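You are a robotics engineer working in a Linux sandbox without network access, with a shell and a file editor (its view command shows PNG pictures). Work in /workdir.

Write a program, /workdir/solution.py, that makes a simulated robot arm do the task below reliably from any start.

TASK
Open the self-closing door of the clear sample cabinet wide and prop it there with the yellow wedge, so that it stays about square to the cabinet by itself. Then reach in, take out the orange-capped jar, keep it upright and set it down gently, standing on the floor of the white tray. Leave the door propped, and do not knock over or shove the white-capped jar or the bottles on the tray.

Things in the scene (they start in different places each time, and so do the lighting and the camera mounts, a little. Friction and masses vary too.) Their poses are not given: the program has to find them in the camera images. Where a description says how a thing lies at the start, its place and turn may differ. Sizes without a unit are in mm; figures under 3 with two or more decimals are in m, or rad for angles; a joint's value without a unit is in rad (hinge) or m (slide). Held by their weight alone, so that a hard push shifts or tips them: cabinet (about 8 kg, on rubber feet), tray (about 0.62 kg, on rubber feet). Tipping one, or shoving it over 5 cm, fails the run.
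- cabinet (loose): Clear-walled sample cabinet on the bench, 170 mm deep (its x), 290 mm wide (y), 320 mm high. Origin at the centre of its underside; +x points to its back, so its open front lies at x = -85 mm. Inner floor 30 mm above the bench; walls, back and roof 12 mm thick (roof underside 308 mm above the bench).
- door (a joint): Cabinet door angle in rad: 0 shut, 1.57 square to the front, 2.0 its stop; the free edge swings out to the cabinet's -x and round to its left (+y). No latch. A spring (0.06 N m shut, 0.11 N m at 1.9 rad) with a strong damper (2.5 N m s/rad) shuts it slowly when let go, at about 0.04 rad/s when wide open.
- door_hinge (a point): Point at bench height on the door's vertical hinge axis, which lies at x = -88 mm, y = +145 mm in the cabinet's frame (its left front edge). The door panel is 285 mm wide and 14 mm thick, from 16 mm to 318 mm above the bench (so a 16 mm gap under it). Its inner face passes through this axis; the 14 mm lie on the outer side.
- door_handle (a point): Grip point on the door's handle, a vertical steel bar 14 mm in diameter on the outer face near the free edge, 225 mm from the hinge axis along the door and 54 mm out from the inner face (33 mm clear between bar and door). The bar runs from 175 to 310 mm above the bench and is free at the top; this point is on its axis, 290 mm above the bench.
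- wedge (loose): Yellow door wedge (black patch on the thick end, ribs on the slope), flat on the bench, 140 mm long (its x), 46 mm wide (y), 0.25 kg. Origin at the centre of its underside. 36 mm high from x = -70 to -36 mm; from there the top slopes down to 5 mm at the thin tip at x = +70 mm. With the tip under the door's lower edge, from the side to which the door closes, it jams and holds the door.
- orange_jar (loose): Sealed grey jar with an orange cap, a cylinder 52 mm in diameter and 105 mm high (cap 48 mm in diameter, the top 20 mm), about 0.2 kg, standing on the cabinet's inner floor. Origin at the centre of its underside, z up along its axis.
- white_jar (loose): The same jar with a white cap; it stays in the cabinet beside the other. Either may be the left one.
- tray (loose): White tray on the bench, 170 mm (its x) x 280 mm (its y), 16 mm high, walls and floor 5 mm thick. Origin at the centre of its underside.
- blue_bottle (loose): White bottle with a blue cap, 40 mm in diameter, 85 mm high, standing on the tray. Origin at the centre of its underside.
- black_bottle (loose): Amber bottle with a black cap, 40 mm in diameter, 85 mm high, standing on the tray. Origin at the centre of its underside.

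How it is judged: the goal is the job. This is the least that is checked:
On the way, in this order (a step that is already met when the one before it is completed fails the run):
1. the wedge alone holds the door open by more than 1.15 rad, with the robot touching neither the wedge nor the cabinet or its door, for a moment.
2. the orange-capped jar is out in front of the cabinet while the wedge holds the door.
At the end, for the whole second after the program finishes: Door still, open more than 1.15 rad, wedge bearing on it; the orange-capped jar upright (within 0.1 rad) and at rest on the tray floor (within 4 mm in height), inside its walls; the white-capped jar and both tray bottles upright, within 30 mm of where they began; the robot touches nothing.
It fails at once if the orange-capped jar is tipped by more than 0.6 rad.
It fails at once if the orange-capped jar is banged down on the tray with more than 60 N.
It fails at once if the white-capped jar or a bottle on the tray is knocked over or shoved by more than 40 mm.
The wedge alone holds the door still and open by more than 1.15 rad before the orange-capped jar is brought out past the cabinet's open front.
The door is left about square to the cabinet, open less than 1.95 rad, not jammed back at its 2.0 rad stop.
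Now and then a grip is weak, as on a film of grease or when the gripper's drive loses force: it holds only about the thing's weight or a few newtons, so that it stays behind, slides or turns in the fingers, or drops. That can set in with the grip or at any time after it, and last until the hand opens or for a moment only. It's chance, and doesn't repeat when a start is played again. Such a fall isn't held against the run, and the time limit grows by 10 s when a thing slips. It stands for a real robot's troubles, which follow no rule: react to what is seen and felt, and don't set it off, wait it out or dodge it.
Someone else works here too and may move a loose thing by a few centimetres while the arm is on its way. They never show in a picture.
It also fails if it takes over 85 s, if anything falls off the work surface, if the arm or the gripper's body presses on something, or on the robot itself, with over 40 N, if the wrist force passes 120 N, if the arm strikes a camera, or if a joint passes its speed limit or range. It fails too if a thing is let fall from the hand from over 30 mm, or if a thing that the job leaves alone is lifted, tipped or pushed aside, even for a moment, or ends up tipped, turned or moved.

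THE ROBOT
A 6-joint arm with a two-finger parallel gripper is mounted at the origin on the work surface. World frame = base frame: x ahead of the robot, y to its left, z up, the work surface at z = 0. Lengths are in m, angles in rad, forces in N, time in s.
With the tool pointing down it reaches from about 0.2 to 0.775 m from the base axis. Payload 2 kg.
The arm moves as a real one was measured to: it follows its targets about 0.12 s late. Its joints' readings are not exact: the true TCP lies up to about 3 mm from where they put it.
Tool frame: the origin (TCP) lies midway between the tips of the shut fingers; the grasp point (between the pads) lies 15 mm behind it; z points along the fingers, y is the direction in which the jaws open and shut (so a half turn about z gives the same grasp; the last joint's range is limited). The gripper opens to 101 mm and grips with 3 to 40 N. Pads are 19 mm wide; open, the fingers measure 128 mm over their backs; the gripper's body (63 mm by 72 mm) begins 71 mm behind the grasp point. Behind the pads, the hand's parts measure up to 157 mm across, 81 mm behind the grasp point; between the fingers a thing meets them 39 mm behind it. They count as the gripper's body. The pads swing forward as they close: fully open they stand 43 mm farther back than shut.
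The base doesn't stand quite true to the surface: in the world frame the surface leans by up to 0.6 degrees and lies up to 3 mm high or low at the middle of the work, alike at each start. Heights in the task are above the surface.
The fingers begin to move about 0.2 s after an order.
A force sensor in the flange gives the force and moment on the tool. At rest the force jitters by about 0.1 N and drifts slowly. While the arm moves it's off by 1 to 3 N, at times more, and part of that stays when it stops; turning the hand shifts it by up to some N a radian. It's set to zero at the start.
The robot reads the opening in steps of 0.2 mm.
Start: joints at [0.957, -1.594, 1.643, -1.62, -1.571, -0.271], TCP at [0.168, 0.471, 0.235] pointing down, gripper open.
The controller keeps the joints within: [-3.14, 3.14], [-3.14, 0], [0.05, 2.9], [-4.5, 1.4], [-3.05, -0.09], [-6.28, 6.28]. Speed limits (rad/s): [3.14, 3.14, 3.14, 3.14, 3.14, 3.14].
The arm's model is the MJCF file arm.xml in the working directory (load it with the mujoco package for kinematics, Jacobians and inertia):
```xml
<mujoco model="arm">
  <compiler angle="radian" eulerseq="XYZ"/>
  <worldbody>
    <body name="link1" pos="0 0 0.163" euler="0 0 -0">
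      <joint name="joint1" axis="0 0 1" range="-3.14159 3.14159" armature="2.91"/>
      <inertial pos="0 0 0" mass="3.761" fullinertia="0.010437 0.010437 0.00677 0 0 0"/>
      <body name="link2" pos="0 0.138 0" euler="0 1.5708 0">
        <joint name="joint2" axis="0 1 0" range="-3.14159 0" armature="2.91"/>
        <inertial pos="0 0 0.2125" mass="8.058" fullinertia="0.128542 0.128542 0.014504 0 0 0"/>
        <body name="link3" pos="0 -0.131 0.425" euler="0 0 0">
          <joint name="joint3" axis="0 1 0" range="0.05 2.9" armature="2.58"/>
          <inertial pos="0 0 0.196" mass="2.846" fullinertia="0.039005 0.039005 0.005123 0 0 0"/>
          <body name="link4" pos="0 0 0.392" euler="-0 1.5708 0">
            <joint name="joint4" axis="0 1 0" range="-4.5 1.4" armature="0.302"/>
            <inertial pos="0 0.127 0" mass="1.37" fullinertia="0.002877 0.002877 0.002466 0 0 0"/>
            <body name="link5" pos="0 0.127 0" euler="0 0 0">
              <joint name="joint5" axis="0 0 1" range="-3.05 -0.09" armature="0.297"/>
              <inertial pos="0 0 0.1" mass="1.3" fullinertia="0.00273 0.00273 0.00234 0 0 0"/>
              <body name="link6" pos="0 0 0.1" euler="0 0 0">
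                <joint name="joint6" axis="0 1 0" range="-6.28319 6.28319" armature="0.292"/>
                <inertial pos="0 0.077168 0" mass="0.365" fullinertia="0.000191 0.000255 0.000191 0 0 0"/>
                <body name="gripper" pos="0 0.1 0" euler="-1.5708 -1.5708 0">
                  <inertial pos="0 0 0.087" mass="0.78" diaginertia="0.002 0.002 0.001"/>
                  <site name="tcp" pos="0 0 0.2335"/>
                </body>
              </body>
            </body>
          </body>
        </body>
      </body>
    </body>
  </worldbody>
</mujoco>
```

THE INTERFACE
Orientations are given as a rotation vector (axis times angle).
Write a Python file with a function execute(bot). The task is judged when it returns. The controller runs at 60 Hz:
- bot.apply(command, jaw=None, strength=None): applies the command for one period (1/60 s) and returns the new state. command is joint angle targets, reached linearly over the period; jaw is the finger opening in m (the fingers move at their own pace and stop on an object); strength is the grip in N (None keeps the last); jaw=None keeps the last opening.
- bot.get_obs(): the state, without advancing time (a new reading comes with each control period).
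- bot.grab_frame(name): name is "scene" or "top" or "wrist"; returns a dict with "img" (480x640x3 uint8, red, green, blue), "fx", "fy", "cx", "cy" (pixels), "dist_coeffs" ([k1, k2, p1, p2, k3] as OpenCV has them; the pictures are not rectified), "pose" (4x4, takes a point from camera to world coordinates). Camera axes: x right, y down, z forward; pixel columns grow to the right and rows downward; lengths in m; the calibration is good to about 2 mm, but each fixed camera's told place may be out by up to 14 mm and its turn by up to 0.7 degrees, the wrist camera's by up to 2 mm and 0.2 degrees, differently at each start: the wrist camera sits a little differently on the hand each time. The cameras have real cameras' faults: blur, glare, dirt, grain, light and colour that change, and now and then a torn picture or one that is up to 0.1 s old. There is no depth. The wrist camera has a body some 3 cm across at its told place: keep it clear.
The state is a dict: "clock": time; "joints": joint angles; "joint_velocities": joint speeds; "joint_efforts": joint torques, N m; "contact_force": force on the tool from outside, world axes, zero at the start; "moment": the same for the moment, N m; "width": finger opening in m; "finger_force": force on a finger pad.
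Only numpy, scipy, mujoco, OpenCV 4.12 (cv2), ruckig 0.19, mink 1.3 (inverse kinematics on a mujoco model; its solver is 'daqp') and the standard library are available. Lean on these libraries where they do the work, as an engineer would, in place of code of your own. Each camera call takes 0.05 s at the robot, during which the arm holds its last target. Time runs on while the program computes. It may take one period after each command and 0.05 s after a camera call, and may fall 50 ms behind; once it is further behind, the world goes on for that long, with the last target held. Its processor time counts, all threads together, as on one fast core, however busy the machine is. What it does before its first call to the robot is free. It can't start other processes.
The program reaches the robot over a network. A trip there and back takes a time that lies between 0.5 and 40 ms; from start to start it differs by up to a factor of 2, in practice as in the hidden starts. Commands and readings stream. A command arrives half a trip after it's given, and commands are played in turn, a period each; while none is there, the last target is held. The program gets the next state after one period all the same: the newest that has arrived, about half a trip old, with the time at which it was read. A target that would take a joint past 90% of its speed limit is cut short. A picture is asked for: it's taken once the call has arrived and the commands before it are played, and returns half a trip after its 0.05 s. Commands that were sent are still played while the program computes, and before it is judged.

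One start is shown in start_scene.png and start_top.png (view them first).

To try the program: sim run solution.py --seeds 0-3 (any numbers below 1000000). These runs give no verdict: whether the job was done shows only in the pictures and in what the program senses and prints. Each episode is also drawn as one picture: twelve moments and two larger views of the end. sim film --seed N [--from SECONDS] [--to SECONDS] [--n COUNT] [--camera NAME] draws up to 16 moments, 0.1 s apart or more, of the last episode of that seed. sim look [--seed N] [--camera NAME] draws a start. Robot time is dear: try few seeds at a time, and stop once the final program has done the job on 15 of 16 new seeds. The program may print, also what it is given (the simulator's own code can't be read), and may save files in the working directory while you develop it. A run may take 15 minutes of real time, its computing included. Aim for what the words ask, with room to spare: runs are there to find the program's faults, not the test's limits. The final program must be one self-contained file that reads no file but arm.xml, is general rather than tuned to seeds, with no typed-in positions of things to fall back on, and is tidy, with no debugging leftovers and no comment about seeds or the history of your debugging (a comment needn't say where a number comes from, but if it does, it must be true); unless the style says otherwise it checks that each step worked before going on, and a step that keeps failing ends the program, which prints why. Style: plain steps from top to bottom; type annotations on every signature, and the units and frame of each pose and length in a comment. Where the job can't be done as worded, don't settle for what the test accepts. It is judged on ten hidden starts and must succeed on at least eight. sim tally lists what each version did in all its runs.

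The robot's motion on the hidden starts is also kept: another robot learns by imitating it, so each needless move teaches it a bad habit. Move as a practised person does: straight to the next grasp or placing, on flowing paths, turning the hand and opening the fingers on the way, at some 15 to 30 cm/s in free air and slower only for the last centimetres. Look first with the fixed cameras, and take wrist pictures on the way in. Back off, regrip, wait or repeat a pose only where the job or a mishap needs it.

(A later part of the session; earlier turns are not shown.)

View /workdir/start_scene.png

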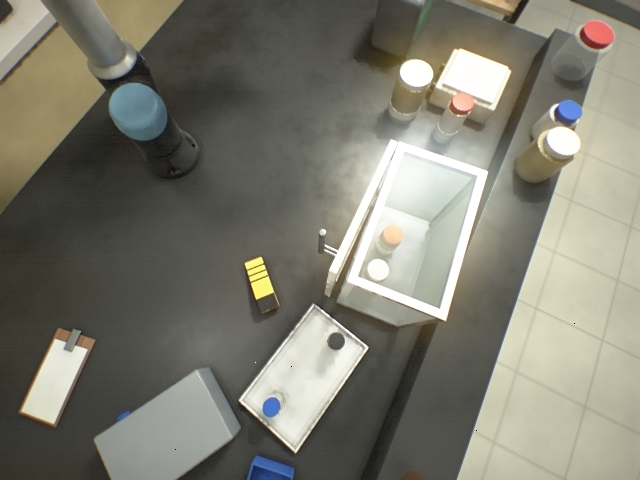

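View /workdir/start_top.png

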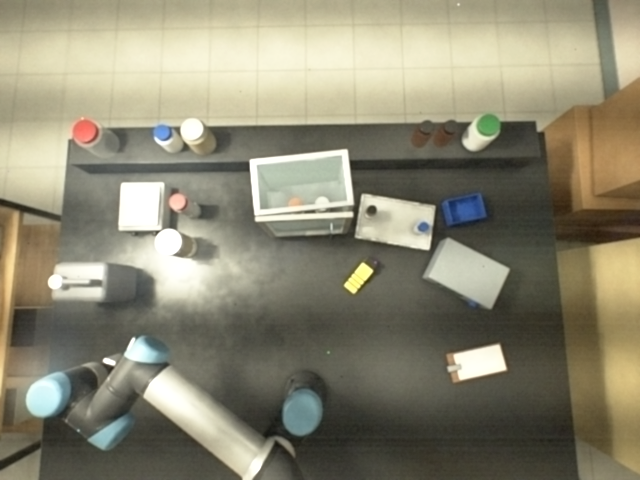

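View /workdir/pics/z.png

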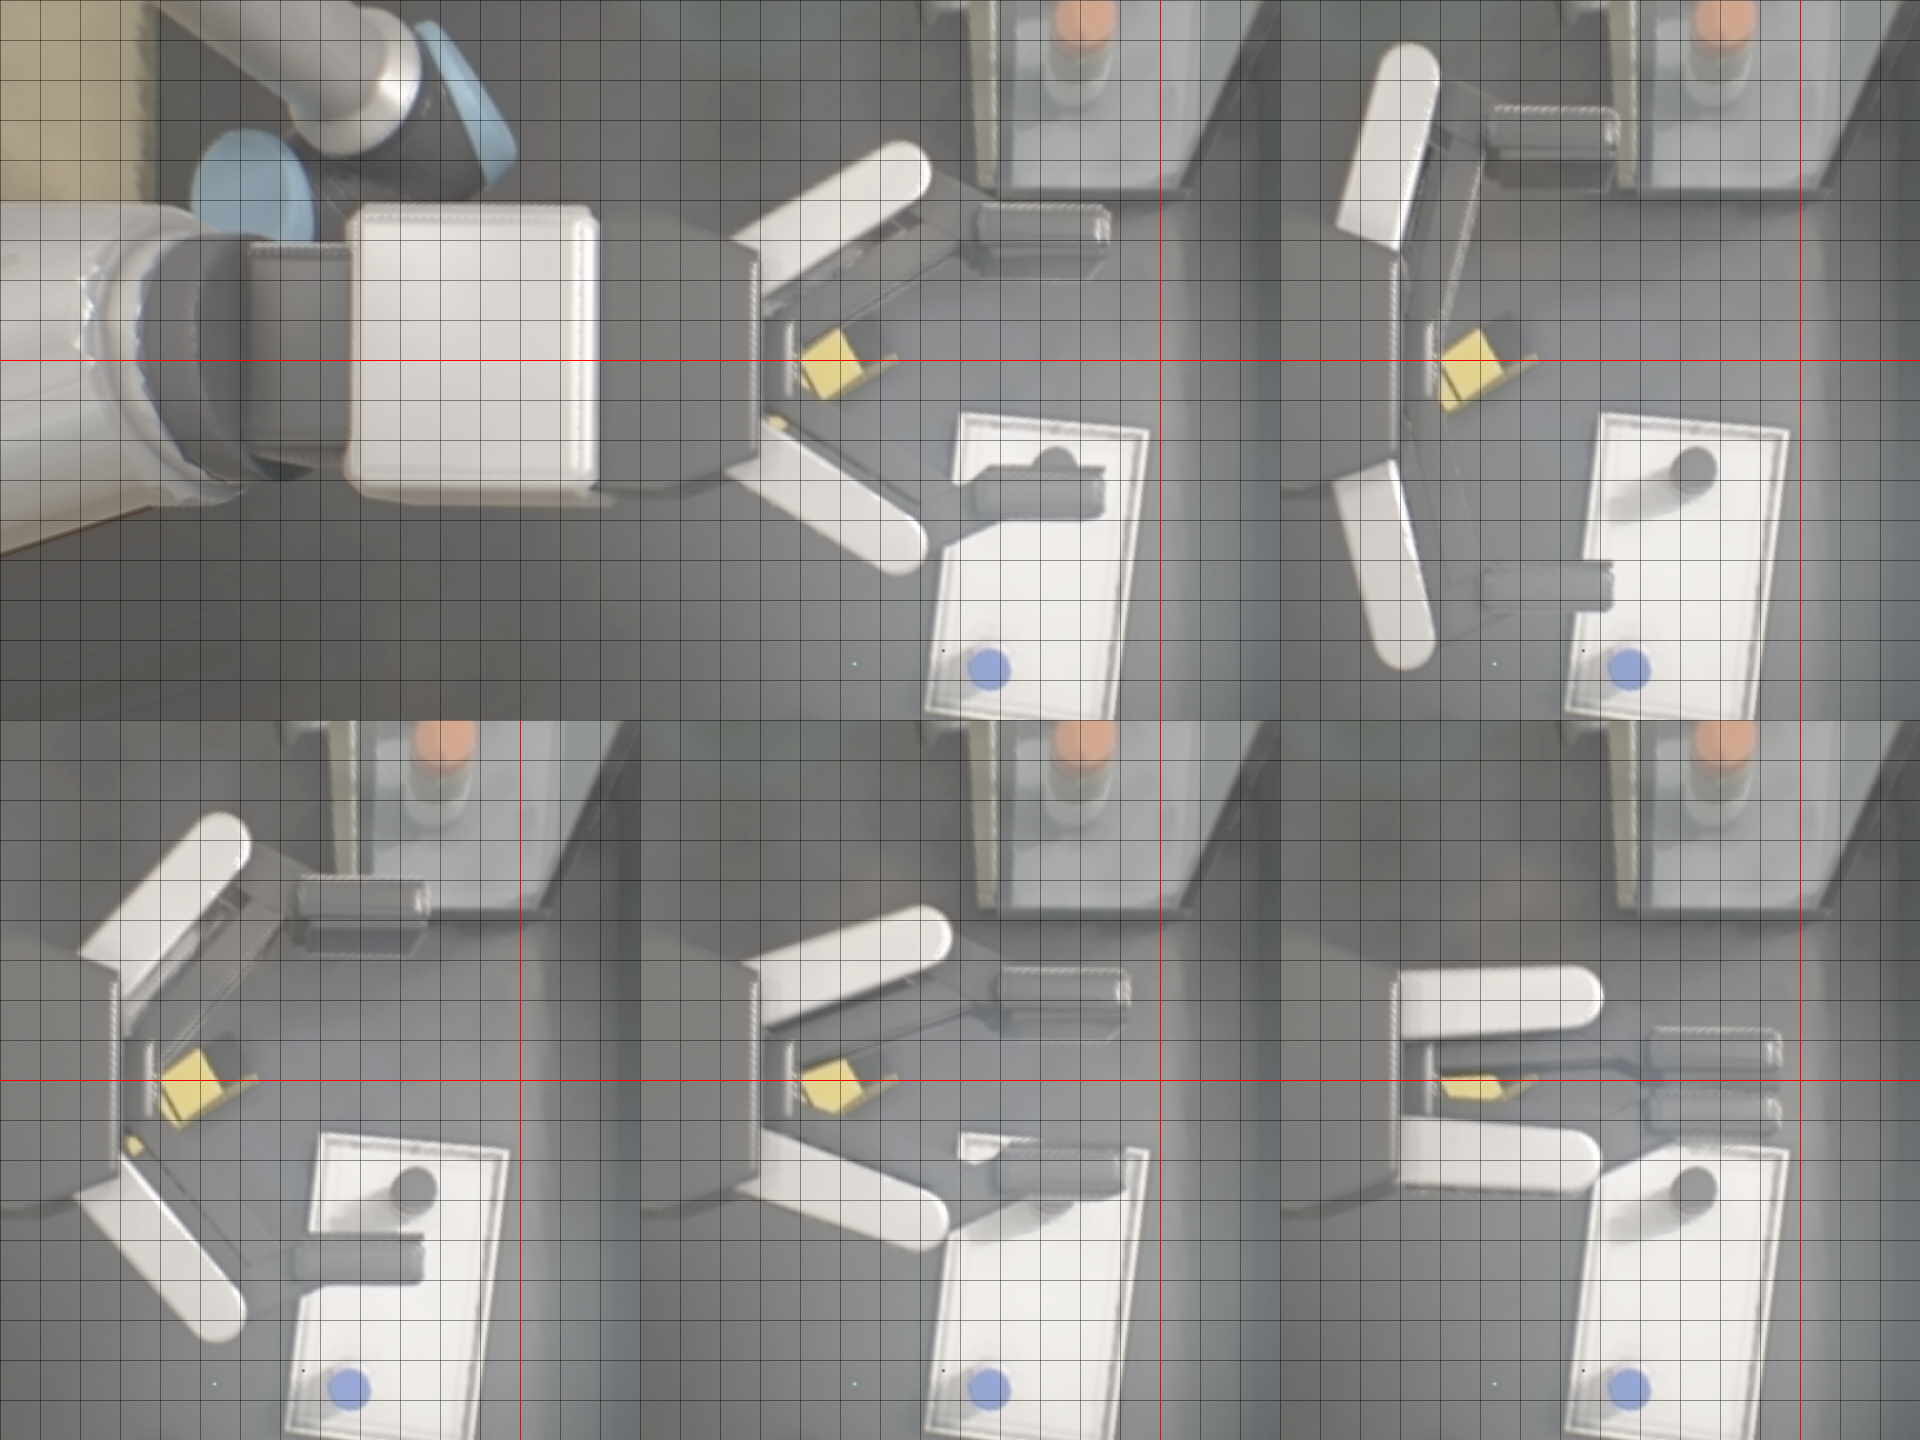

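```bash
cd /workdir; cat > solution.py <<'E'
"""Prop the cabinet's door open with the wedge, then move the orange-capped jar to the tray.

Lengths are in m, angles in rad, forces in N and times in s. Points and poses are in the
world (robot base) frame unless a comment names another.
  thing pose: [x, y, z, yaw] of the thing's origin.
  hand pose:  [x, y, z, yaw, tilt] of the TCP. Yaw is the heading of the tool's x axis (the
              camera's side); tilt 0 points down, and a positive tilt puts the camera under the hand.
  edges:      (n, 2, 3) short line pieces with the brighter side on their left, as a camera sees them.
"""
from __future__ import annotations

from collections import deque
from dataclasses import dataclass
from functools import partial
from typing import Any, Callable, Iterator, Sequence

import cv2
import mink
import mujoco
import numpy as np
from scipy.spatial.transform import Rotation

Array = np.ndarray
Test = Callable[[], bool]

PERIOD = 1 / 60  # s
TRAVEL, NEAR, CREEP = 0.28, 0.09, 0.015  # m/s: in free air, close to things, feeling for a surface
TURN_RATE = 1.3  # rad/s
TRIES = 4
UP = np.array([0.0, 0.0, 1.0])
WORK_AREA = (0.2, 0.8, -0.5, 0.4)  # m, x and y limits of the bench area that is searched

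CABINET_FRONT, CABINET_SIDE = -0.085, 0.145  # m, cabinet frame x and |y|
CABINET_FLOOR, CABINET_CEILING = 0.030, 0.308  # m above the bench
HINGE = np.array([-0.088, 0.145, 0.0])  # m, cabinet frame
HANDLE = np.array([-0.054, -0.225, 0.298])  # m, door frame (at the hinge; the cabinet's axes when shut)
DOOR_WIDE, DOOR_SQUARE = 1.86, np.pi / 2  # rad, where the door is let go and where it is propped
BAR_WIDTH, WEDGE_WIDTH, JAR_WIDTH = 0.014, 0.046, 0.052  # m
WEDGE_GRIP = np.array([-0.045, 0.0, 0.024])  # m, wedge frame
WEDGE_BITE = 0.0324  # m, wedge frame x at which the slope is as high as the gap under the door
WEDGE_RADIUS = 0.24  # m from the hinge, where the wedge goes under the door
JAR_GRIP = 0.082  # m above the jar's underside
TRAY_FLOOR = 0.005  # m above the bench


class StepFailed(Exception):
    """A step of the job could not be done."""


# ---------------------------------------------------------------- geometry


def heading(yaw: float) -> Array:
    """Horizontal unit vector at a yaw."""
    return np.array([np.cos(yaw), np.sin(yaw), 0.0])


def nearest_turn(yaw: float, reference: float) -> float:
    """The same yaw, within half a turn of the reference."""
    return reference + (yaw - reference + np.pi) % (2 * np.pi) - np.pi


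def to_world(pose: Array, points: Array | Sequence[float]) -> Array:
    """Points in a thing's frame to the world frame."""
    c, s = np.cos(pose[3]), np.sin(pose[3])
    return np.asarray(points) @ np.array([[c, s, 0], [-s, c, 0], [0, 0, 1]]) + pose[:3]


def to_local(pose: Array, points: Array) -> Array:
    """Points in the world frame to a thing's frame."""
    return to_world(np.array([0, 0, 0, -pose[3]]), points - pose[:3])


def door_pose(cabinet: Array, angle: float) -> Array:
    """Thing pose of the door frame at a door angle."""
    return np.r_[to_world(cabinet, HINGE), cabinet[3] - angle]


def tool_axes(yaw: float, tilt: float) -> Array:
    """Rotation from the tool frame to the world frame."""
    return Rotation.from_euler("ZYX", [yaw, tilt, np.pi]).as_matrix()


def pad_depth(width: float) -> float:
    """How far the middle of the pads lies behind the TCP; they swing back on 55 mm links."""
    return 0.070 - np.sqrt(0.055**2 - (width / 2 + 0.003) ** 2)


def hand_pose(point: Array, yaw: float, tilt: float, width: float) -> Array:
    """Hand pose that puts the middle of the pads at a point when they are `width` apart."""
    return np.r_[point + pad_depth(width) * tool_axes(yaw, tilt)[:, 2], yaw, tilt]


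def shifted(hand: Array, offset: Array) -> Array:
    """A hand pose moved by an offset."""
    return hand + np.r_[offset, 0, 0]


# ---------------------------------------------------------------- edge models


def chain(points: Array) -> Array:
    """Edges between successive points."""
    return np.stack([points[:-1], points[1:]], axis=1)


def rectangle(x: Sequence[float], y: Sequence[float], z: Sequence[float], step: float) -> Array:
    """Edges round a bright rectangle; z holds its heights at the two x limits."""
    corners = np.array([[x[0], y[0], z[0]], [x[1], y[0], z[1]], [x[1], y[1], z[1]], [x[0], y[1], z[0]]])
    sides = zip(corners, np.roll(corners, -1, axis=0))
    return np.concatenate([chain(np.linspace(a, b, 2 + int(np.linalg.norm(b - a) / step))) for a, b in sides])


def arc(centre: Array, radius: float, start: float, sweep: float, pieces: int) -> Array:
    """Edges along a horizontal arc, bright inside if the sweep is positive."""
    angles = start + np.linspace(0, sweep, pieces + 1)
    return chain(centre + radius * np.c_[np.cos(angles), np.sin(angles), 0 * angles])


# Each in its thing's own frame, m.
ROOF_EDGES = np.concatenate([rectangle((-0.085, 0.085), (-0.145, 0.145), (0.32, 0.32), 0.012),
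                             rectangle((-0.071, 0.071), (-0.131, 0.131), (0.32, 0.32), 0.012)[:, ::-1]])
DOOR_EDGES = rectangle((-0.014, 0.0), (-0.285, 0.0), (0.318, 0.318), 0.012)
BAR_EDGES = arc(np.r_[HANDLE[:2], 0.310], BAR_WIDTH / 2, 0, 2 * np.pi, 12)
SLOPE_EDGES = rectangle((-0.036, 0.070), (-0.023, 0.023), (0.036, 0.005), 0.008)
SLOPE_MIDDLE = np.array([0.017, 0.0, 0.0])
RIBS = np.array([[[x, y, 0.0255 - 0.2925 * x] for y in (-0.012, 0, 0.012)] for x in (0.012, 0.030, 0.048)])
TRAY_EDGES = rectangle((-0.085, 0.085), (-0.14, 0.14), (0.016, 0.016), 0.012)
BOTTLE_EDGES = arc(0.09 * UP, 0.018, 0, -2 * np.pi, 20)


def cabinet_edges(state: Array) -> Array:
    """World edges of the roof's frame and the door's top; state is [cabinet pose, door angle]."""
    door = to_world(door_pose(state, state[4]), np.concatenate([DOOR_EDGES, BAR_EDGES]))
    return np.concatenate([to_world(state, ROOF_EDGES), door])


def cap_edges(eye: Array, jar: Array) -> Array:
    """World edges of the outline of a jar's cap as seen from `eye`; jar is its [x, y, z]."""
    away = np.arctan2(jar[1] - eye[1], jar[0] - eye[0])
    far = arc(jar + 0.105 * UP, 0.024, away - np.pi / 2, np.pi, 12)
    near = arc(jar + 0.085 * UP, 0.024, away + np.pi / 2, np.pi, 12)
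    return np.concatenate([far, chain(np.linspace(far[-1, 1], near[0, 0], 6)),
                           near, chain(np.linspace(near[-1, 1], far[0, 0], 6))])


# ---------------------------------------------------------------- vision

# Weights of red, green and blue that make a thing stand out bright.
GREY, RED = (0.3, 0.5, 0.2), (1.0, 0.0, 0.0)
YELLOW, ORANGE = (0.7, 0.7, -1.0), (1.0, 0.0, -1.0)


class View:
    """One picture with its calibration."""

    def __init__(self, frame: dict[str, Any], shift: Array, hidden: Array | None) -> None:
        """shift corrects the camera's place; hidden holds world points that span what the hand covers."""
        self.rgb = cv2.GaussianBlur(frame["img"], (0, 0), 1.0).astype(np.float32)
        self.focal = np.array([frame["fx"], frame["fy"]])
        self.centre = np.array([frame["cx"], frame["cy"]])
        self.radial = np.asarray(frame["dist_coeffs"])[[4, 1, 0]]
        self.axes = frame["pose"][:3, :3]
        self.eye = frame["pose"][:3, 3] + shift
        self.clear = np.zeros(self.rgb.shape[:2], np.float32)
        self.clear[4:-4, 4:-4] = 1
        if hidden is not None:
            cv2.fillConvexPoly(self.clear, cv2.convexHull(self.project(hidden).astype(np.int32)), 0)

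    def project(self, points: Array) -> Array:
        """World points to pixels."""
        local = (points - self.eye) @ self.axes
        flat = local[..., :2] / np.maximum(local[..., 2:], 1e-3)
        r2 = np.minimum((flat**2).sum(-1, keepdims=True), 1.2)
        return flat * (1 + r2 * np.polyval(self.radial, r2)) * self.focal + self.centre

    def read(self, colour: Sequence[float], pixels: Array) -> Array:
        """Brightness in a colour at an (m, n, 2) array of pixels."""
        rgb = cv2.remap(self.rgb, pixels.astype(np.float32), None, cv2.INTER_LINEAR, borderMode=cv2.BORDER_REPLICATE)
        return rgb @ np.float32(colour)

    def sees(self, pixels: Array) -> Array:
        """Which of an (m, n, 2) array of pixels show the scene."""
        return cv2.remap(self.clear, pixels.astype(np.float32), None, cv2.INTER_NEAREST) > 0

    def search(self, colour: Sequence[float], shapes: Sequence[Array], area: Sequence[float], cell: float,
               avoid: Array | None = None) -> tuple[int, Array]:
        """Slide flat edge shapes over an area on a grid of `cell` m, keeping away from the point `avoid`.

        Returns which shape matches best, and the [x, y, 0] offset at which it does.
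        """
        rim = int(max(np.abs(shape[..., :2]).max() for shape in shapes) / cell) + 2
        xs, ys = (np.arange(low - rim * cell, high + rim * cell, cell) for low, high in (area[:2], area[2:]))
        grid = np.stack(np.broadcast_arrays(xs[:, None], ys, shapes[0][..., 2].mean()), axis=-1)
        pixels = self.project(grid)
        gx, gy = np.gradient(cv2.GaussianBlur(self.read(colour, pixels), (0, 0), 0.8))
        weight = self.sees(pixels) / (np.hypot(gx, gy) + 4)
        gx, gy = gx * weight, gy * weight
        places = grid[rim:-rim, rim:-rim] * [1, 1, 0]
        rows, columns = places.shape[:2]
        scores = np.zeros((len(shapes), rows, columns), np.float32)
        for score, shape in zip(scores, shapes):
            cells = np.rint(shape.mean(axis=1)[:, :2] / cell).astype(int) + rim
            along = shape[:, 1, :2] - shape[:, 0, :2]
            along /= np.linalg.norm(along, axis=1, keepdims=True) + 1e-9
            for (i, j), (tx, ty) in zip(cells.tolist(), along.tolist()):
                score += tx * gy[i:i + rows, j:j + columns] - ty * gx[i:i + rows, j:j + columns]
        if avoid is not None:
            scores[:, np.linalg.norm((places - avoid)[..., :2], axis=-1) < 0.045] = -np.inf
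        best, i, j = np.unravel_index(scores.argmax(), scores.shape)
        return int(best), places[i, j]

    def fit(self, colour: Sequence[float], model: Callable[[Array], Array], guess: Array, spread: Sequence[float],
            reaches: Sequence[int]) -> tuple[Array, float]:
        """Adjust a model's parameters until its world edges lie on the picture's.

        spread is the doubt about each guessed parameter, reaches how many pixels each pass looks aside.
        Returns the parameters and the share of the visible edges that match.
        """
        state, prior = np.array(guess, float), np.asarray(spread) ** -2.0
        for reach in reaches:
            ends = self.project(model(state))
            middle, along = ends.mean(axis=1), ends[:, 1] - ends[:, 0]
            normal = along[:, ::-1] * [1, -1] / np.linalg.norm(along, axis=1, keepdims=True)
            steps = np.arange(-reach - 1, reach + 1.1, 0.5)
            across = middle[:, None] + steps[:, None] * normal[:, None]
            profile = np.mean([self.read(colour, across + part * along[:, None]) for part in (-0.3, 0, 0.3)], axis=0)
            rise, steps = (profile[:, 4:] - profile[:, :-4]) / 2, steps[2:-2]
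            peak = (rise * np.exp(-0.5 * (steps / reach) ** 2)).argmax(axis=1)
            inner = np.clip(peak, 1, len(steps) - 2)
            before, top, after = (rise[np.arange(len(peak)), inner + k] for k in (-1, 0, 1))
            miss = steps[inner] + 0.25 * np.clip((before - after) / np.minimum(before - 2 * top + after, -1e-6), -2, 2)
            visible = self.sees(middle[None])[0]
            found = visible & (top > 2) & (peak == inner)
            nudged = [self.project(model(state + nudge)).mean(axis=1) for nudge in 1e-4 * np.eye(len(state))]
            jacobian = ((nudged - middle) * normal).sum(axis=-1).T / 1e-4
            change = np.zeros(len(state))
            for scale in np.geomspace(reach, max(0.7, reach / 6), 5):
                weighted = jacobian.T * found / (1 + ((miss - jacobian @ change) / scale) ** 2) ** 2 / 4
                change = np.linalg.solve(weighted @ jacobian + np.diag(prior), weighted @ miss + prior * (guess - state))
            state += change
        matched = found & (np.abs(miss - jacobian @ change) < 1.5)
        return state, matched.sum() / max(visible.sum(), len(visible) / 4)


def around(point: Array, reach: float) -> tuple[float, float, float, float]:
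    """The square search area that reaches this far from a point."""
    return point[0] - reach, point[0] + reach, point[1] - reach, point[1] + reach


def find_cabinet(view: View) -> tuple[Array, float]:
    """[cabinet pose, door angle] and match, from a fixed camera, with the door nearly shut."""
    states = [np.array([0, 0, 0, yaw, 0.02]) for yaw in np.arange(-0.4, 0.41, 0.04)]
    best, place = view.search(GREY, [cabinet_edges(state) for state in states], WORK_AREA, 0.004)
    guesses = [np.r_[place, states[best][3], angle] for angle in np.arange(0.01, 0.2, 0.04)]
    return best_of([view.fit(GREY, cabinet_edges, guess, (0.01, 0.01, 0.005, 0.05, 0.1), (3, 2)) for guess in guesses])


def find_cabinet_closely(rough: Array, view: View) -> tuple[Array, float]:
    """[cabinet pose, door angle] and match, from the wrist camera above the handle."""
    angles = np.unique(np.maximum(rough[4] + np.array([-0.06, -0.03, 0, 0.03]), 0))
    states = [np.r_[0, 0, 0, rough[3] + turn, angle] for turn in (-0.03, 0, 0.03) for angle in angles]
    best, place = view.search(GREY, [cabinet_edges(state) for state in states], around(rough, 0.05), 0.0025)
    return view.fit(GREY, cabinet_edges, np.r_[place, states[best][3:]], (0.005, 0.005, 0.003, 0.03, 0.03), (8, 4, 2))


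def find_roof(cabinet: Array, view: View) -> tuple[Array, float]:
    """Cabinet pose and match as a fixed camera has it, near a known pose."""
    _, place = view.search(GREY, [to_world(cabinet * [0, 0, 1, 1], ROOF_EDGES)], around(cabinet, 0.03), 0.003)
    guess = np.r_[place[:2], cabinet[2:]]
    return view.fit(GREY, partial(to_world, points=ROOF_EDGES), guess, (0.01, 0.01, 0.005, 0.02), (3, 2))


def find_door(cabinet: Array, expected: float, view: View) -> tuple[Array, float]:
    """[door angle] and match, from a fixed camera."""
    def edges(angle: Array) -> Array:
        return to_world(door_pose(cabinet, angle[0]), DOOR_EDGES)

    angles = expected + np.arange(-0.4, 0.2, 0.025)
    return best_of([view.fit(GREY, edges, np.array([angle]), (0.05,), (2,)) for angle in angles])


def find_wedge(area: Sequence[float], cell: float, reaches: Sequence[int], view: View) -> tuple[Array, float]:
    """Wedge pose and match. Its slope gives the place and line, its dark ribs the tip's end."""
    yaws = np.arange(0, np.pi, 0.12)
    shapes = [to_world(np.array([0, 0, 0, yaw]), SLOPE_EDGES - SLOPE_MIDDLE) for yaw in yaws]
    best, place = view.search(YELLOW, shapes, area, cell)
    options = []
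    for yaw in (yaws[best], yaws[best] + np.pi):
        guess = np.r_[to_world(np.r_[place, yaw], -SLOPE_MIDDLE), yaw]
        pose, match = view.fit(GREY, partial(to_world, points=SLOPE_EDGES), guess, (0.01, 0.01, 0.003, 0.1), reaches)
        ribs, plain = (view.read(GREY, view.project(to_world(pose, RIBS + step))).mean()
                       for step in (0, np.array([-0.027, 0, 0.008])))
        options.append(((pose, match), plain - ribs))
    return best_of(options)[0]


def find_jar(colour: Sequence[float], floor: float, area: Sequence[float], avoid: Array | None,
             view: View) -> tuple[Array, float]:
    """[x, y, z] and match of a jar that stands at the height `floor`, by its cap."""
    middle = np.array([np.mean(area[:2]), np.mean(area[2:]), floor])
    outline = cap_edges(view.eye, middle)
    level = floor + 0.095
    flat = view.eye + (outline - view.eye) * (level - view.eye[2]) / (outline[..., 2:] - view.eye[2])
    _, place = view.search(colour, [flat - middle * [1, 1, 0]], area, 0.003, avoid)
    return view.fit(colour, partial(cap_edges, view.eye), place + floor * UP, (0.02, 0.02, 0.003), (10, 5, 3))


def find_tray(view: View) -> tuple[Array, float]:
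    """Rows of [tray pose, one bottle's pose, the other's] and the worst match, from a fixed camera."""
    yaws = np.arange(-0.6, 0.61, 0.06)
    best, place = view.search(GREY, [to_world(np.array([0, 0, 0, yaw]), TRAY_EDGES) for yaw in yaws], WORK_AREA, 0.005)
    fits = [view.fit(GREY, partial(to_world, points=TRAY_EDGES), np.r_[place, yaws[best]], (0.01, 0.01, 0.002, 0.05), (4, 2))]
    inside = to_world(fits[0][0], TRAY_EDGES * [0.7, 0.82, 1]).reshape(-1, 3)
    area = (inside[:, 0].min(), inside[:, 0].max(), inside[:, 1].min(), inside[:, 1].max())
    place = None
    for _ in range(2):
        _, place = view.search(RED, [BOTTLE_EDGES], area, 0.003, place)
        fits.append(view.fit(RED, partial(to_world, points=BOTTLE_EDGES), np.r_[place, 0], (0.005, 0.005, 0.001, 0.01), (2,)))
    return np.array([pose for pose, _ in fits]), min(match for _, match in fits)


def best_of(options: Sequence[tuple[Any, float]]) -> tuple[Any, float]:
    """The (result, score) pair with the highest score."""
    return options[int(np.argmax([score for _, score in options]))]


# ---------------------------------------------------------------- robot


class Robot:
    """Moves the hand along straight legs that a sliding average rounds into one flowing path."""

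    def __init__(self, bot: Any) -> None:
        model = mujoco.MjModel.from_xml_path("arm.xml")
        self.bot = bot
        self.target, self.measured = mink.Configuration(model), mink.Configuration(model)
        self.task = mink.FrameTask("tcp", "site", position_cost=1.0, orientation_cost=0.3)
        self.limits = [mink.ConfigurationLimit(model)]
        self.window = np.hanning(32)[1:-1] / np.hanning(32).sum()
        self.camera_shift = {name: np.zeros(3) for name in ("scene", "top", "wrist")}  # m
        self.jaw: float | None = None  # m
        self.strength: float | None = None  # N
        self.state = bot.get_obs()
        self.target.update(self.state["joints"])
        tcp = self.tcp()
        self.goal = np.r_[tcp[:3, 3], np.arctan2(tcp[1, 0], tcp[0, 0]), 0.0]  # hand pose
        self.recent = deque([self.goal] * len(self.window), maxlen=len(self.window))

    def tcp(self) -> Array:
        """Measured 4x4 transform from the tool frame to the world frame."""
        self.measured.update(self.state["joints"])
        return self.measured.get_transform_frame_to_world("tcp", "site").as_matrix()

    def step(self, goal: Array) -> None:
        """Feed one hand pose into the path and run one control period."""
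        self.goal = goal
        self.recent.append(goal)
        pose = self.window @ np.array(self.recent)
        self.task.set_target(mink.SE3.from_rotation_and_translation(mink.SO3.from_matrix(tool_axes(*pose[3:])), pose[:3]))
        for _ in range(2):
            velocity = mink.solve_ik(self.target, [self.task], PERIOD, "daqp", 1e-6, limits=self.limits)
            self.target.integrate_inplace(velocity, PERIOD)
        self.state = self.bot.apply(self.target.q, self.jaw, self.strength)

    def glide(self, goal: Array, speed: float, unless: Test | None = None) -> bool:
        """Run a leg to a hand pose; the next leg blends in. False if `unless` cut it short."""
        way = goal - self.goal
        seconds = max(np.linalg.norm(way[:3]) / speed, np.linalg.norm(way[3:]) / TURN_RATE)
        for pose in np.linspace(self.goal, goal, int(seconds / PERIOD) + 2)[1:]:
            self.step(pose)
            if unless is not None and unless():
                return False
        return True

    def wait(self, seconds: float, unless: Test | None = None) -> bool:
        """Keep the goal where it is. False if `unless` cut the wait short."""
        for _ in range(round(seconds / PERIOD)):
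            self.step(self.goal)
            if unless is not None and unless():
                return False
        return True

    def arrive(self, unless: Test | None = None) -> bool:
        """Let the path run out at its goal. False if `unless` cut it short."""
        return self.wait(0.55, unless)

    def halt(self) -> None:
        """Drop the rest of the path and stay where the hand is now."""
        self.goal = np.r_[self.tcp()[:3, 3], (self.window @ np.array(self.recent))[3:]]
        self.recent.extend([self.goal] * len(self.window))
        self.step(self.goal)

    def push_over(self, limit: float, direction: Array | None = None) -> Test:
        """A test for the force on the tool changing by `limit` from now, along a direction if given."""
        rest = np.array(self.state["contact_force"])

        def test() -> bool:
            change = self.state["contact_force"] - rest
            return bool((np.linalg.norm(change) if direction is None else change @ direction) > limit)
        return test

    def grip_changed(self, tolerance: float) -> Test:
        """A test for the finger opening leaving its present value by `tolerance` m."""
        held = self.state["width"]

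        def test() -> bool:
            return abs(self.state["width"] - held) > tolerance
        return test

    def reach(self, legs: Sequence[tuple[Array, float]]) -> bool:
        """Follow (hand pose, speed) legs to a stop. False if the hand bumped into something."""
        bumped = self.push_over(9.0)
        if all(self.glide(goal, speed, bumped) for goal, speed in legs) and self.arrive(bumped):
            return True
        self.halt()
        return False

    def touch_down(self, lowest: float) -> bool:
        """Creep down until the held thing meets a surface. False if the TCP gets to z = `lowest` first."""
        landed = self.push_over(4.0, UP)
        touched = not (self.glide(np.r_[self.goal[:2], lowest, self.goal[3:]], CREEP, landed) and self.arrive(landed))
        self.halt()
        return touched

    def grip(self, width: float, strength: float) -> bool:
        """Close the fingers. True if they stop on something about `width` across."""
        self.jaw, self.strength = 0.0, strength
        widths: deque[float] = deque(maxlen=6)

        def stopped() -> bool:
            widths.append(self.state["width"])
            return max(widths) - min(widths) < 0.0005
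        self.wait(0.35)
        self.wait(0.1, stopped) if False else None
        for _ in range(6):
            self.step(self.goal)
            stopped()
        self.wait(1.5, stopped)
        return abs(self.state["width"] - width) < 0.003

    def release(self, width: float) -> None:
        """Open the fingers to `width` and wait until they are well on their way."""
        self.jaw = width

        def loose() -> bool:
            return self.state["width"] > width - 0.008
        self.wait(1.5, loose)

    def view(self, camera: str) -> View:
        """Take a picture."""
        hidden = None
        if camera == "wrist":
            tcp, half, tip = self.tcp(), self.state["width"] / 2, 0.015 - pad_depth(self.state["width"])
            outline = [(0.011, half + 0.015, tip + 0.002), (0.016, half + 0.032, tip - 0.045), (0.03, 0.06, -0.14)]  # tool frame
            hidden = np.array([[x, side * y, z] for x, y, z in outline for side in (-1, 1)]) @ tcp[:3, :3].T + tcp[:3, 3]
        return View(self.bot.grab_frame(camera), self.camera_shift[camera], hidden)

    def find(self, finder: Callable[[View], tuple[Array, float]], cameras: Sequence[str], good: float,
             poor: float) -> Array | None:
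        """Try cameras in turn until a match is good; else take the best one, or None if that is poor."""
        results = []
        for camera in cameras:
            results.append(finder(self.view(camera)))
            if results[-1][1] >= good:
                break
        result, match = best_of(results)
        return result if match >= poor else None


FIXED = ("scene", "top", "scene", "top")
WRIST = ("wrist",) * 3


# ---------------------------------------------------------------- the job


@dataclass
class Cabinet:
    """What is known of the cabinet and its door."""

    pose: Array  # thing pose
    angle: float  # rad, the door's when last seen or held
    seen: float  # s, when that was

    def angle_at(self, clock: float) -> float:
        """The door's angle at a later time if nothing holds it, from its spring and damper."""
        return max(0.0, self.angle - (clock - self.seen) * (0.06 + 0.026 * self.angle) / 2.5)


def attempts(step: str) -> Iterator[int]:
    """Count the tries at a step, and end the job when they run out."""
    yield from range(TRIES)
    raise StepFailed(f"could not {step} in {TRIES} tries")


def need(found: Array | None, thing: str) -> Array:
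    """End the job if a thing was not found."""
    if found is None:
        raise StepFailed(f"cannot see {thing}")
    return found


def locate_cabinet(robot: Robot) -> Cabinet:
    """Find the cabinet with the fixed cameras."""
    state = need(robot.find(find_cabinet, FIXED, 0.8, 0.3), "the cabinet")
    return Cabinet(state[:4], state[4], robot.state["clock"])


def read_door(robot: Robot, cabinet: Cabinet, expected: float) -> None:
    """Measure the door's angle with the fixed cameras; if they cannot see it, take the expected one."""
    angle = robot.find(partial(find_door, cabinet.pose, expected), FIXED[:2], 0.6, 0.3)
    cabinet.angle, cabinet.seen = expected if angle is None else angle[0], robot.state["clock"]


def handle_pose(cabinet: Cabinet, angle: float, offset: Sequence[float] = (0, 0, 0)) -> Array:
    """Hand pose on the handle, one finger behind the bar; the offset is in the door frame."""
    door = door_pose(cabinet.pose, angle)
    return hand_pose(to_world(door, HANDLE + offset), door[3] + np.pi / 2, 0.0, BAR_WIDTH)


def open_door(robot: Robot, cabinet: Cabinet) -> None:
    """Take the handle from above and swing the door wide. Ends with the fingers open round the bar."""
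    opening = robot.jaw = 0.034
    for attempt in attempts("open the door"):
        if attempt:
            robot.release(opening)
            robot.glide(np.r_[robot.goal[:2], 0.36, robot.goal[3:]], NEAR)
            robot.arrive()
            read_door(robot, cabinet, cabinet.angle_at(robot.state["clock"]))
        robot.glide(handle_pose(cabinet, cabinet.angle_at(robot.state["clock"] + 2), (0, 0.015, 0.095)), TRAVEL)
        robot.arrive()
        rough = np.r_[cabinet.pose, cabinet.angle_at(robot.state["clock"])]
        state = robot.find(partial(find_cabinet_closely, rough), WRIST, 0.6, 0.4)
        if state is None:
            continue
        cabinet.pose, cabinet.angle, cabinet.seen = state[:4], state[4], robot.state["clock"]

        start = cabinet.angle_at(cabinet.seen + 1.3)
        legs = [(handle_pose(cabinet, start, (0, 0, 0.055)), 0.15), (handle_pose(cabinet, start), NEAR)]
        if not (robot.reach(legs) and robot.grip(BAR_WIDTH, 20.0)):
            continue

        # The damper's drag at this rate stays well under the pull that would tip the cabinet.
        slipped, strained = robot.grip_changed(0.006), robot.push_over(25.0)
        for angle in np.arange(start, DOOR_WIDE, 0.7 * PERIOD):
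            robot.step(handle_pose(cabinet, angle))
            if slipped() or strained():
                break
        robot.arrive()
        cabinet.angle, cabinet.seen = angle, robot.state["clock"]
        if slipped() or angle < DOOR_WIDE - 0.1:
            continue
        robot.jaw = opening
        robot.wait(PERIOD)
        return


def align_fixed_cameras(robot: Robot, cabinet: Cabinet) -> None:
    """Shift each fixed camera so that it sees the cabinet where the wrist camera did."""
    for camera in FIXED[:2]:
        seen = robot.find(partial(find_roof, cabinet.pose), (camera, camera), 0.5, 0.4)
        if seen is not None:
            robot.camera_shift[camera] += cabinet.pose[:3] - seen[:3]


def wedge_grasp(wedge: Array, near_yaw: float, tilt: float = 0.0) -> Array:
    """Hand pose on the wedge's thick end, with the camera on the side away from the tip."""
    return hand_pose(to_world(wedge, WEDGE_GRIP), nearest_turn(wedge[3] + np.pi, near_yaw), tilt, WEDGE_WIDTH)


def wedge_at_door(cabinet: Cabinet, angle: float, short: float = 0.0) -> Array:
    """Hand pose that holds the wedge `short` m from bearing on the door at a door angle."""
    door = door_pose(cabinet.pose, angle)
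    wedge = np.r_[to_world(door, [WEDGE_BITE + short, -WEDGE_RADIUS, 0]), door[3] + np.pi]
    return wedge_grasp(wedge, door[3])


def camera_gap(cabinet: Cabinet, hand: Array) -> float:
    """Level distance from the wrist camera's middle to the cabinet at a hand pose."""
    camera = hand[:3] + tool_axes(*hand[3:]) @ [0.089, -0.022, -0.173]
    outside = np.abs(to_local(cabinet.pose, camera)[:2]) - [-CABINET_FRONT, CABINET_SIDE]
    return float(np.linalg.norm(np.maximum(outside, 0)))


def locate_wedge(robot: Robot) -> Array:
    """Find the wedge with the fixed cameras."""
    return need(robot.find(partial(find_wedge, WORK_AREA, 0.005, (3, 2)), FIXED, 0.8, 0.5), "the wedge")


def pick_up_wedge(robot: Robot, cabinet: Cabinet, wedge: Array) -> None:
    """Grip the wedge, which lies near a rough thing pose."""
    opening = 0.072
    for attempt in attempts("pick up the wedge"):
        robot.jaw = opening
        lookout = shifted(wedge_grasp(wedge, -0.5), 0.055 * heading(wedge[3]) + 0.11 * UP)
        if robot.goal[2] > 0.3:
            robot.glide(shifted(lookout, 0.08 * UP), TRAVEL)
        robot.glide(lookout, TRAVEL)
        robot.arrive()
        area = around(to_world(wedge, SLOPE_MIDDLE), 0.06)
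        seen = robot.find(partial(find_wedge, area, 0.003, (10, 5, 2)), WRIST, 0.7, 0.5)
        if seen is None:
            wedge = locate_wedge(robot)
            continue
        wedge = seen

        # Too near the cabinet for the camera, the wedge is first drawn clear with the hand leaning away.
        cramped = camera_gap(cabinet, wedge_grasp(wedge, lookout[3])) < 0.028
        grasp = wedge_grasp(wedge, lookout[3], -0.45 if cramped else 0.0)
        if robot.reach([(shifted(grasp, 0.045 * UP), 0.2), (grasp, NEAR)]) and robot.grip(WEDGE_WIDTH, 35.0):
            if not cramped:
                return
            draw = 0.08 * heading(wedge[3])
            robot.reach([(shifted(grasp, draw + 0.002 * UP), 0.15)])
            wedge = wedge + np.r_[draw, 0]
        robot.release(opening)
        robot.glide(shifted(robot.goal, 0.04 * UP), 0.15)


def slide_wedge_under_door(robot: Robot, cabinet: Cabinet) -> bool:
    """Carry the held wedge to the door, set it down and slide it home. False if it slipped."""
    slipped = robot.grip_changed(0.004)
    lift = 0.024 * UP
    seconds = 1.3 + np.linalg.norm((wedge_at_door(cabinet, DOOR_SQUARE, 0.05) - robot.goal)[:3]) / TRAVEL
    angle = min(DOOR_SQUARE, cabinet.angle_at(robot.state["clock"] + seconds))
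    landing = wedge_at_door(cabinet, angle, 0.045)
    legs = [(shifted(robot.goal, lift), 0.15), (shifted(wedge_at_door(cabinet, angle, 0.075), lift), TRAVEL),
            (shifted(landing, 0.006 * UP), NEAR)]
    if not (all(robot.glide(goal, speed, slipped) for goal, speed in legs) and robot.wait(0.3, slipped)):
        return False
    robot.touch_down(landing[2] - 0.008)

    # Where the door has shut past square, the wedge pushes it back.
    skim = (robot.goal[2] - landing[2] + 0.001) * UP
    legs = [(shifted(wedge_at_door(cabinet, along), skim), 0.06) for along in np.linspace(angle, DOOR_SQUARE, 4)]
    robot.reach(legs)
    return not slipped()


def jar_lookout(cabinet: Cabinet, jar: Array) -> Array:
    """Hand pose from which the wrist camera sees a jar at [x, y, z], on the way in to it."""
    yaw = cabinet.pose[3] - np.pi
    return shifted(hand_pose(jar + JAR_GRIP * UP, yaw, 0.68, JAR_WIDTH), 0.075 * heading(yaw) + 0.07 * UP)


def door_holds(robot: Robot, cabinet: Cabinet) -> bool:
    """Watch the door until it stands still near square (True) or has shut well past that (False)."""
    while True:
        before, since = cabinet.angle, cabinet.seen
        read_door(robot, cabinet, cabinet.angle)
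        if cabinet.angle < DOOR_SQUARE - 0.2:
            return False
        if before - cabinet.angle < 0.02 * (cabinet.seen - since):
            return True
        robot.wait(0.8)


def prop_door(robot: Robot, cabinet: Cabinet) -> Array:
    """Wedge the door square. Ends at the lookout for the orange-capped jar and returns its rough [x, y, z]."""
    wedge = locate_wedge(robot)
    robot.release(robot.jaw)
    robot.glide(shifted(robot.goal, 0.075 * UP), 0.2)
    robot.glide(shifted(robot.goal, 0.12 * heading(door_pose(cabinet.pose, cabinet.angle)[3])), TRAVEL)
    for _ in attempts("prop the door"):
        pick_up_wedge(robot, cabinet, wedge)
        if slide_wedge_under_door(robot, cabinet):
            robot.jaw = 0.066
            robot.wait(PERIOD)
            read_door(robot, cabinet, DOOR_SQUARE)
            jar = robot.find(partial(find_jar, ORANGE, cabinet.pose[2] + CABINET_FLOOR, around(cabinet.pose, 0.09), None),
                             FIXED[:2], 0.4, 0.0)
            robot.release(robot.jaw)
            robot.glide(shifted(robot.goal, 0.06 * UP), 0.2)
            robot.glide(jar_lookout(cabinet, jar), TRAVEL)
            robot.arrive()
            if door_holds(robot, cabinet):
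                return jar
        raise StepFailed("wedge")


def pick_up_jar(robot: Robot, cabinet: Cabinet, jar: Array) -> Array:
    """Grip the orange-capped jar from its lookout; jar is its rough [x, y, z]. Returns where it stands."""
    jar = need(robot.find(partial(find_jar, ORANGE, jar[2], around(jar, 0.07), None), WRIST, 0.6, 0.4), "the jar")
    depth, headroom = to_local(cabinet.pose, jar)[0] - CABINET_FRONT, 0.183
    tilt = max(0.62, np.arctan2(depth, headroom) + np.arcsin(0.06 / np.hypot(depth, headroom)))
    yaw = cabinet.pose[3] - np.pi
    grasp = hand_pose(jar + JAR_GRIP * UP, yaw, tilt, JAR_WIDTH)
    if not (robot.reach([(shifted(grasp, -0.06 * tool_axes(yaw, tilt)[:, 2]), 0.15), (grasp, NEAR)]) and robot.grip(JAR_WIDTH, 25.0)):
        raise StepFailed("jar")
    return jar


def move_jar(robot: Robot, cabinet: Cabinet, jar: Array) -> None:
    """Move the jar."""
    jar = pick_up_jar(robot, cabinet, jar)
    tilt, yaw = robot.goal[4], robot.goal[3]
    tray, *bottles = need(robot.find(find_tray, FIXED, 0.7, 0.4), "the tray")
    bottles = to_local(tray, np.array(bottles)[:, :3])
    spot = np.array([-0.02, bottles[:, 1].mean(), 0])

    def at(p: Array, z: float, yaw: float) -> Array:
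        return hand_pose(np.r_[p[:2], z + JAR_GRIP], yaw, tilt, JAR_WIDTH)
    local = to_local(cabinet.pose, jar)
    out = to_world(cabinet.pose, [CABINET_FRONT - 0.06, local[1], 0])
    tyaw = tray[3] - np.pi
    robot.glide(at(jar, jar[2] + 0.012, yaw), NEAR)
    robot.glide(at(out, jar[2] + 0.012, yaw), 0.15)
    robot.glide(at(to_world(tray, [-0.14, 0.14, 0]), 0.03, tyaw), 0.22)
    robot.glide(at(to_world(tray, [-0.13, spot[1], 0]), 0.03, tyaw), 0.22)
    robot.arrive()
    robot.find(find_tray, FIXED, 0.7, 0.4)
    robot.glide(at(to_world(tray, spot), 0.03, tyaw), 0.15)
    rest = at(to_world(tray, spot), jar[2] - CABINET_FLOOR + TRAY_FLOOR, tyaw)
    robot.glide(shifted(rest, 0.009 * UP), 0.06)
    robot.wait(0.3)
    robot.touch_down(rest[2] - 0.012)
    robot.release(0.068)
    robot.glide(shifted(robot.goal, -0.09 * tool_axes(*robot.goal[3:])[:, 2]), 0.15)
    robot.arrive()
    robot.view("wrist"), robot.view("scene")


def execute(bot: Any) -> None:
    """Do the job, or print why it was given up."""
    robot = Robot(bot)
    try:
        cabinet = locate_cabinet(robot)
        open_door(robot, cabinet)
        align_fixed_cameras(robot, cabinet)
        jar = prop_door(robot, cabinet)
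        move_jar(robot, cabinet, jar)
    except StepFailed as reason:
        print(f"Stopped: {reason}")
E
cat > dev/wrap.py <<'E'

# ---- dev logging
import pickle as _p, time as _t
np.set_printoptions(precision=3,suppress=True,linewidth=200)
_execute=execute; _LOG={'states':[],'frames':[],'finds':[]}
class _Bot:
    def __init__(s,b): s.b=b; s.t=0
    def get_obs(s): return s.b.get_obs()
    def apply(s,q,jaw=None,strength=None):
        st=s.b.apply(q,jaw,strength); s.t=st['clock']; _LOG['states'].append((np.array(q),jaw,strength,st)); return st
    def grab_frame(s,n):
        f=s.b.grab_frame(n); _LOG['frames'].append((n,s.t,f,s.b.get_obs())); return f
_find=Robot.find
def _f(self,finder,cameras,good,poor):
    def g(view):
        t0=_t.process_time(); r=finder(view); name=getattr(finder,'func',finder).__name__
        _LOG['finds'].append((name,getattr(finder,'args',()),len(_LOG['frames'])-1,r,view.eye))
        print('%5.1f'%self.state['clock'],name,_LOG['frames'][-1][0],np.ravel(r[0]),'%.2f'%r[1],'%dms'%(1000*(_t.process_time()-t0)))
        return r
    return _find(self,g,cameras,good,poor)
Robot.find=_f
def _trace(n):
    o=getattr(Robot,n)
    def w(self,*a,**k):
        r=o(self,*a,**k)
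        if n!='reach' or not r: print('%5.1f'%self.state['clock'],n,r,'w=%.4f ff=%.1f'%(self.state['width'],self.state['finger_force']),self.goal,np.array(a[:1]) if n=='touch_down' else '')
        return r
    setattr(Robot,n,w)
for _n in ('grip','touch_down','reach'): _trace(_n)
def execute(bot):
    b=_Bot(bot)
    try: _execute(b)
    finally:
        b.grab_frame('scene'); b.grab_frame('top')
        fn=f'data/log_{_t.time_ns()%10**13//10**6}.pkl'; print(fn); _p.dump(_LOG,open(fn,'wb'))
E
cat > dev/go.sh <<'E'
cd /workdir; cat solution.py dev/wrap.py $2 > dev/run.py; sim run dev/run.py --seeds $1
E
sh dev/go.sh 0
```

```text
seed 0: ran (25.08 s, 0.13 s of it while the program computed)
  peaks (forces smoothed over 0.04 s; joint_speed as a share of its limit): {'wrist_N': 83.56, 'joint_speed': 0.5}
  printed:
      0.0 find_cabinet scene [ 0.686  0.048  0.005 -0.131  0.014] 1.00 132ms
      2.9 find_cabinet_closely wrist [ 0.687  0.054 -0.    -0.128 -0.005] 0.64 13ms
      5.0 grip True w=0.0130 ff=18.1 [ 0.536 -0.007  0.282  1.443  0.   ] 
      8.2 find_roof scene [ 0.685  0.048  0.005 -0.132] 1.00 3ms
      8.2 find_roof top [ 0.698  0.051  0.001 -0.126] 0.98 1ms
      8.2 find_wedge scene [ 0.487 -0.152  0.     3.465] 1.00 21ms
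     11.7 find_wedge wrist [ 0.493 -0.155  0.002  3.446] 1.00 11ms
     13.8 grip True w=0.0453 ff=35.3 [ 0.545 -0.139  0.007  0.304 -0.45 ] 
     16.5 find_wedge wrist [ 0.417 -0.177  0.002  3.446] 1.00 10ms
     18.6 grip True w=0.0453 ff=34.8 [ 0.46  -0.164  0.004  0.304  0.   ] 
     20.8 touch_down True w=0.0450 ff=38.1 [ 0.405  0.045  0.017 -1.43   0.   ] [-0.006]
     20.9 reach False w=0.0450 ff=34.7 [ 0.405  0.047  0.016 -1.43   0.   ] 
     20.9 find_door scene [1.375] 0.96 9ms
     20.9 find_jar scene [0.65  0.008 0.03 ] 0.74 2ms
     23.6 find_door scene [1.282] 0.92 7ms
    Stopped: wedge
    data/log_171331.pkl
seed 0 drawn, picture: /workdir/pics/film_18_0.png
1 run
```

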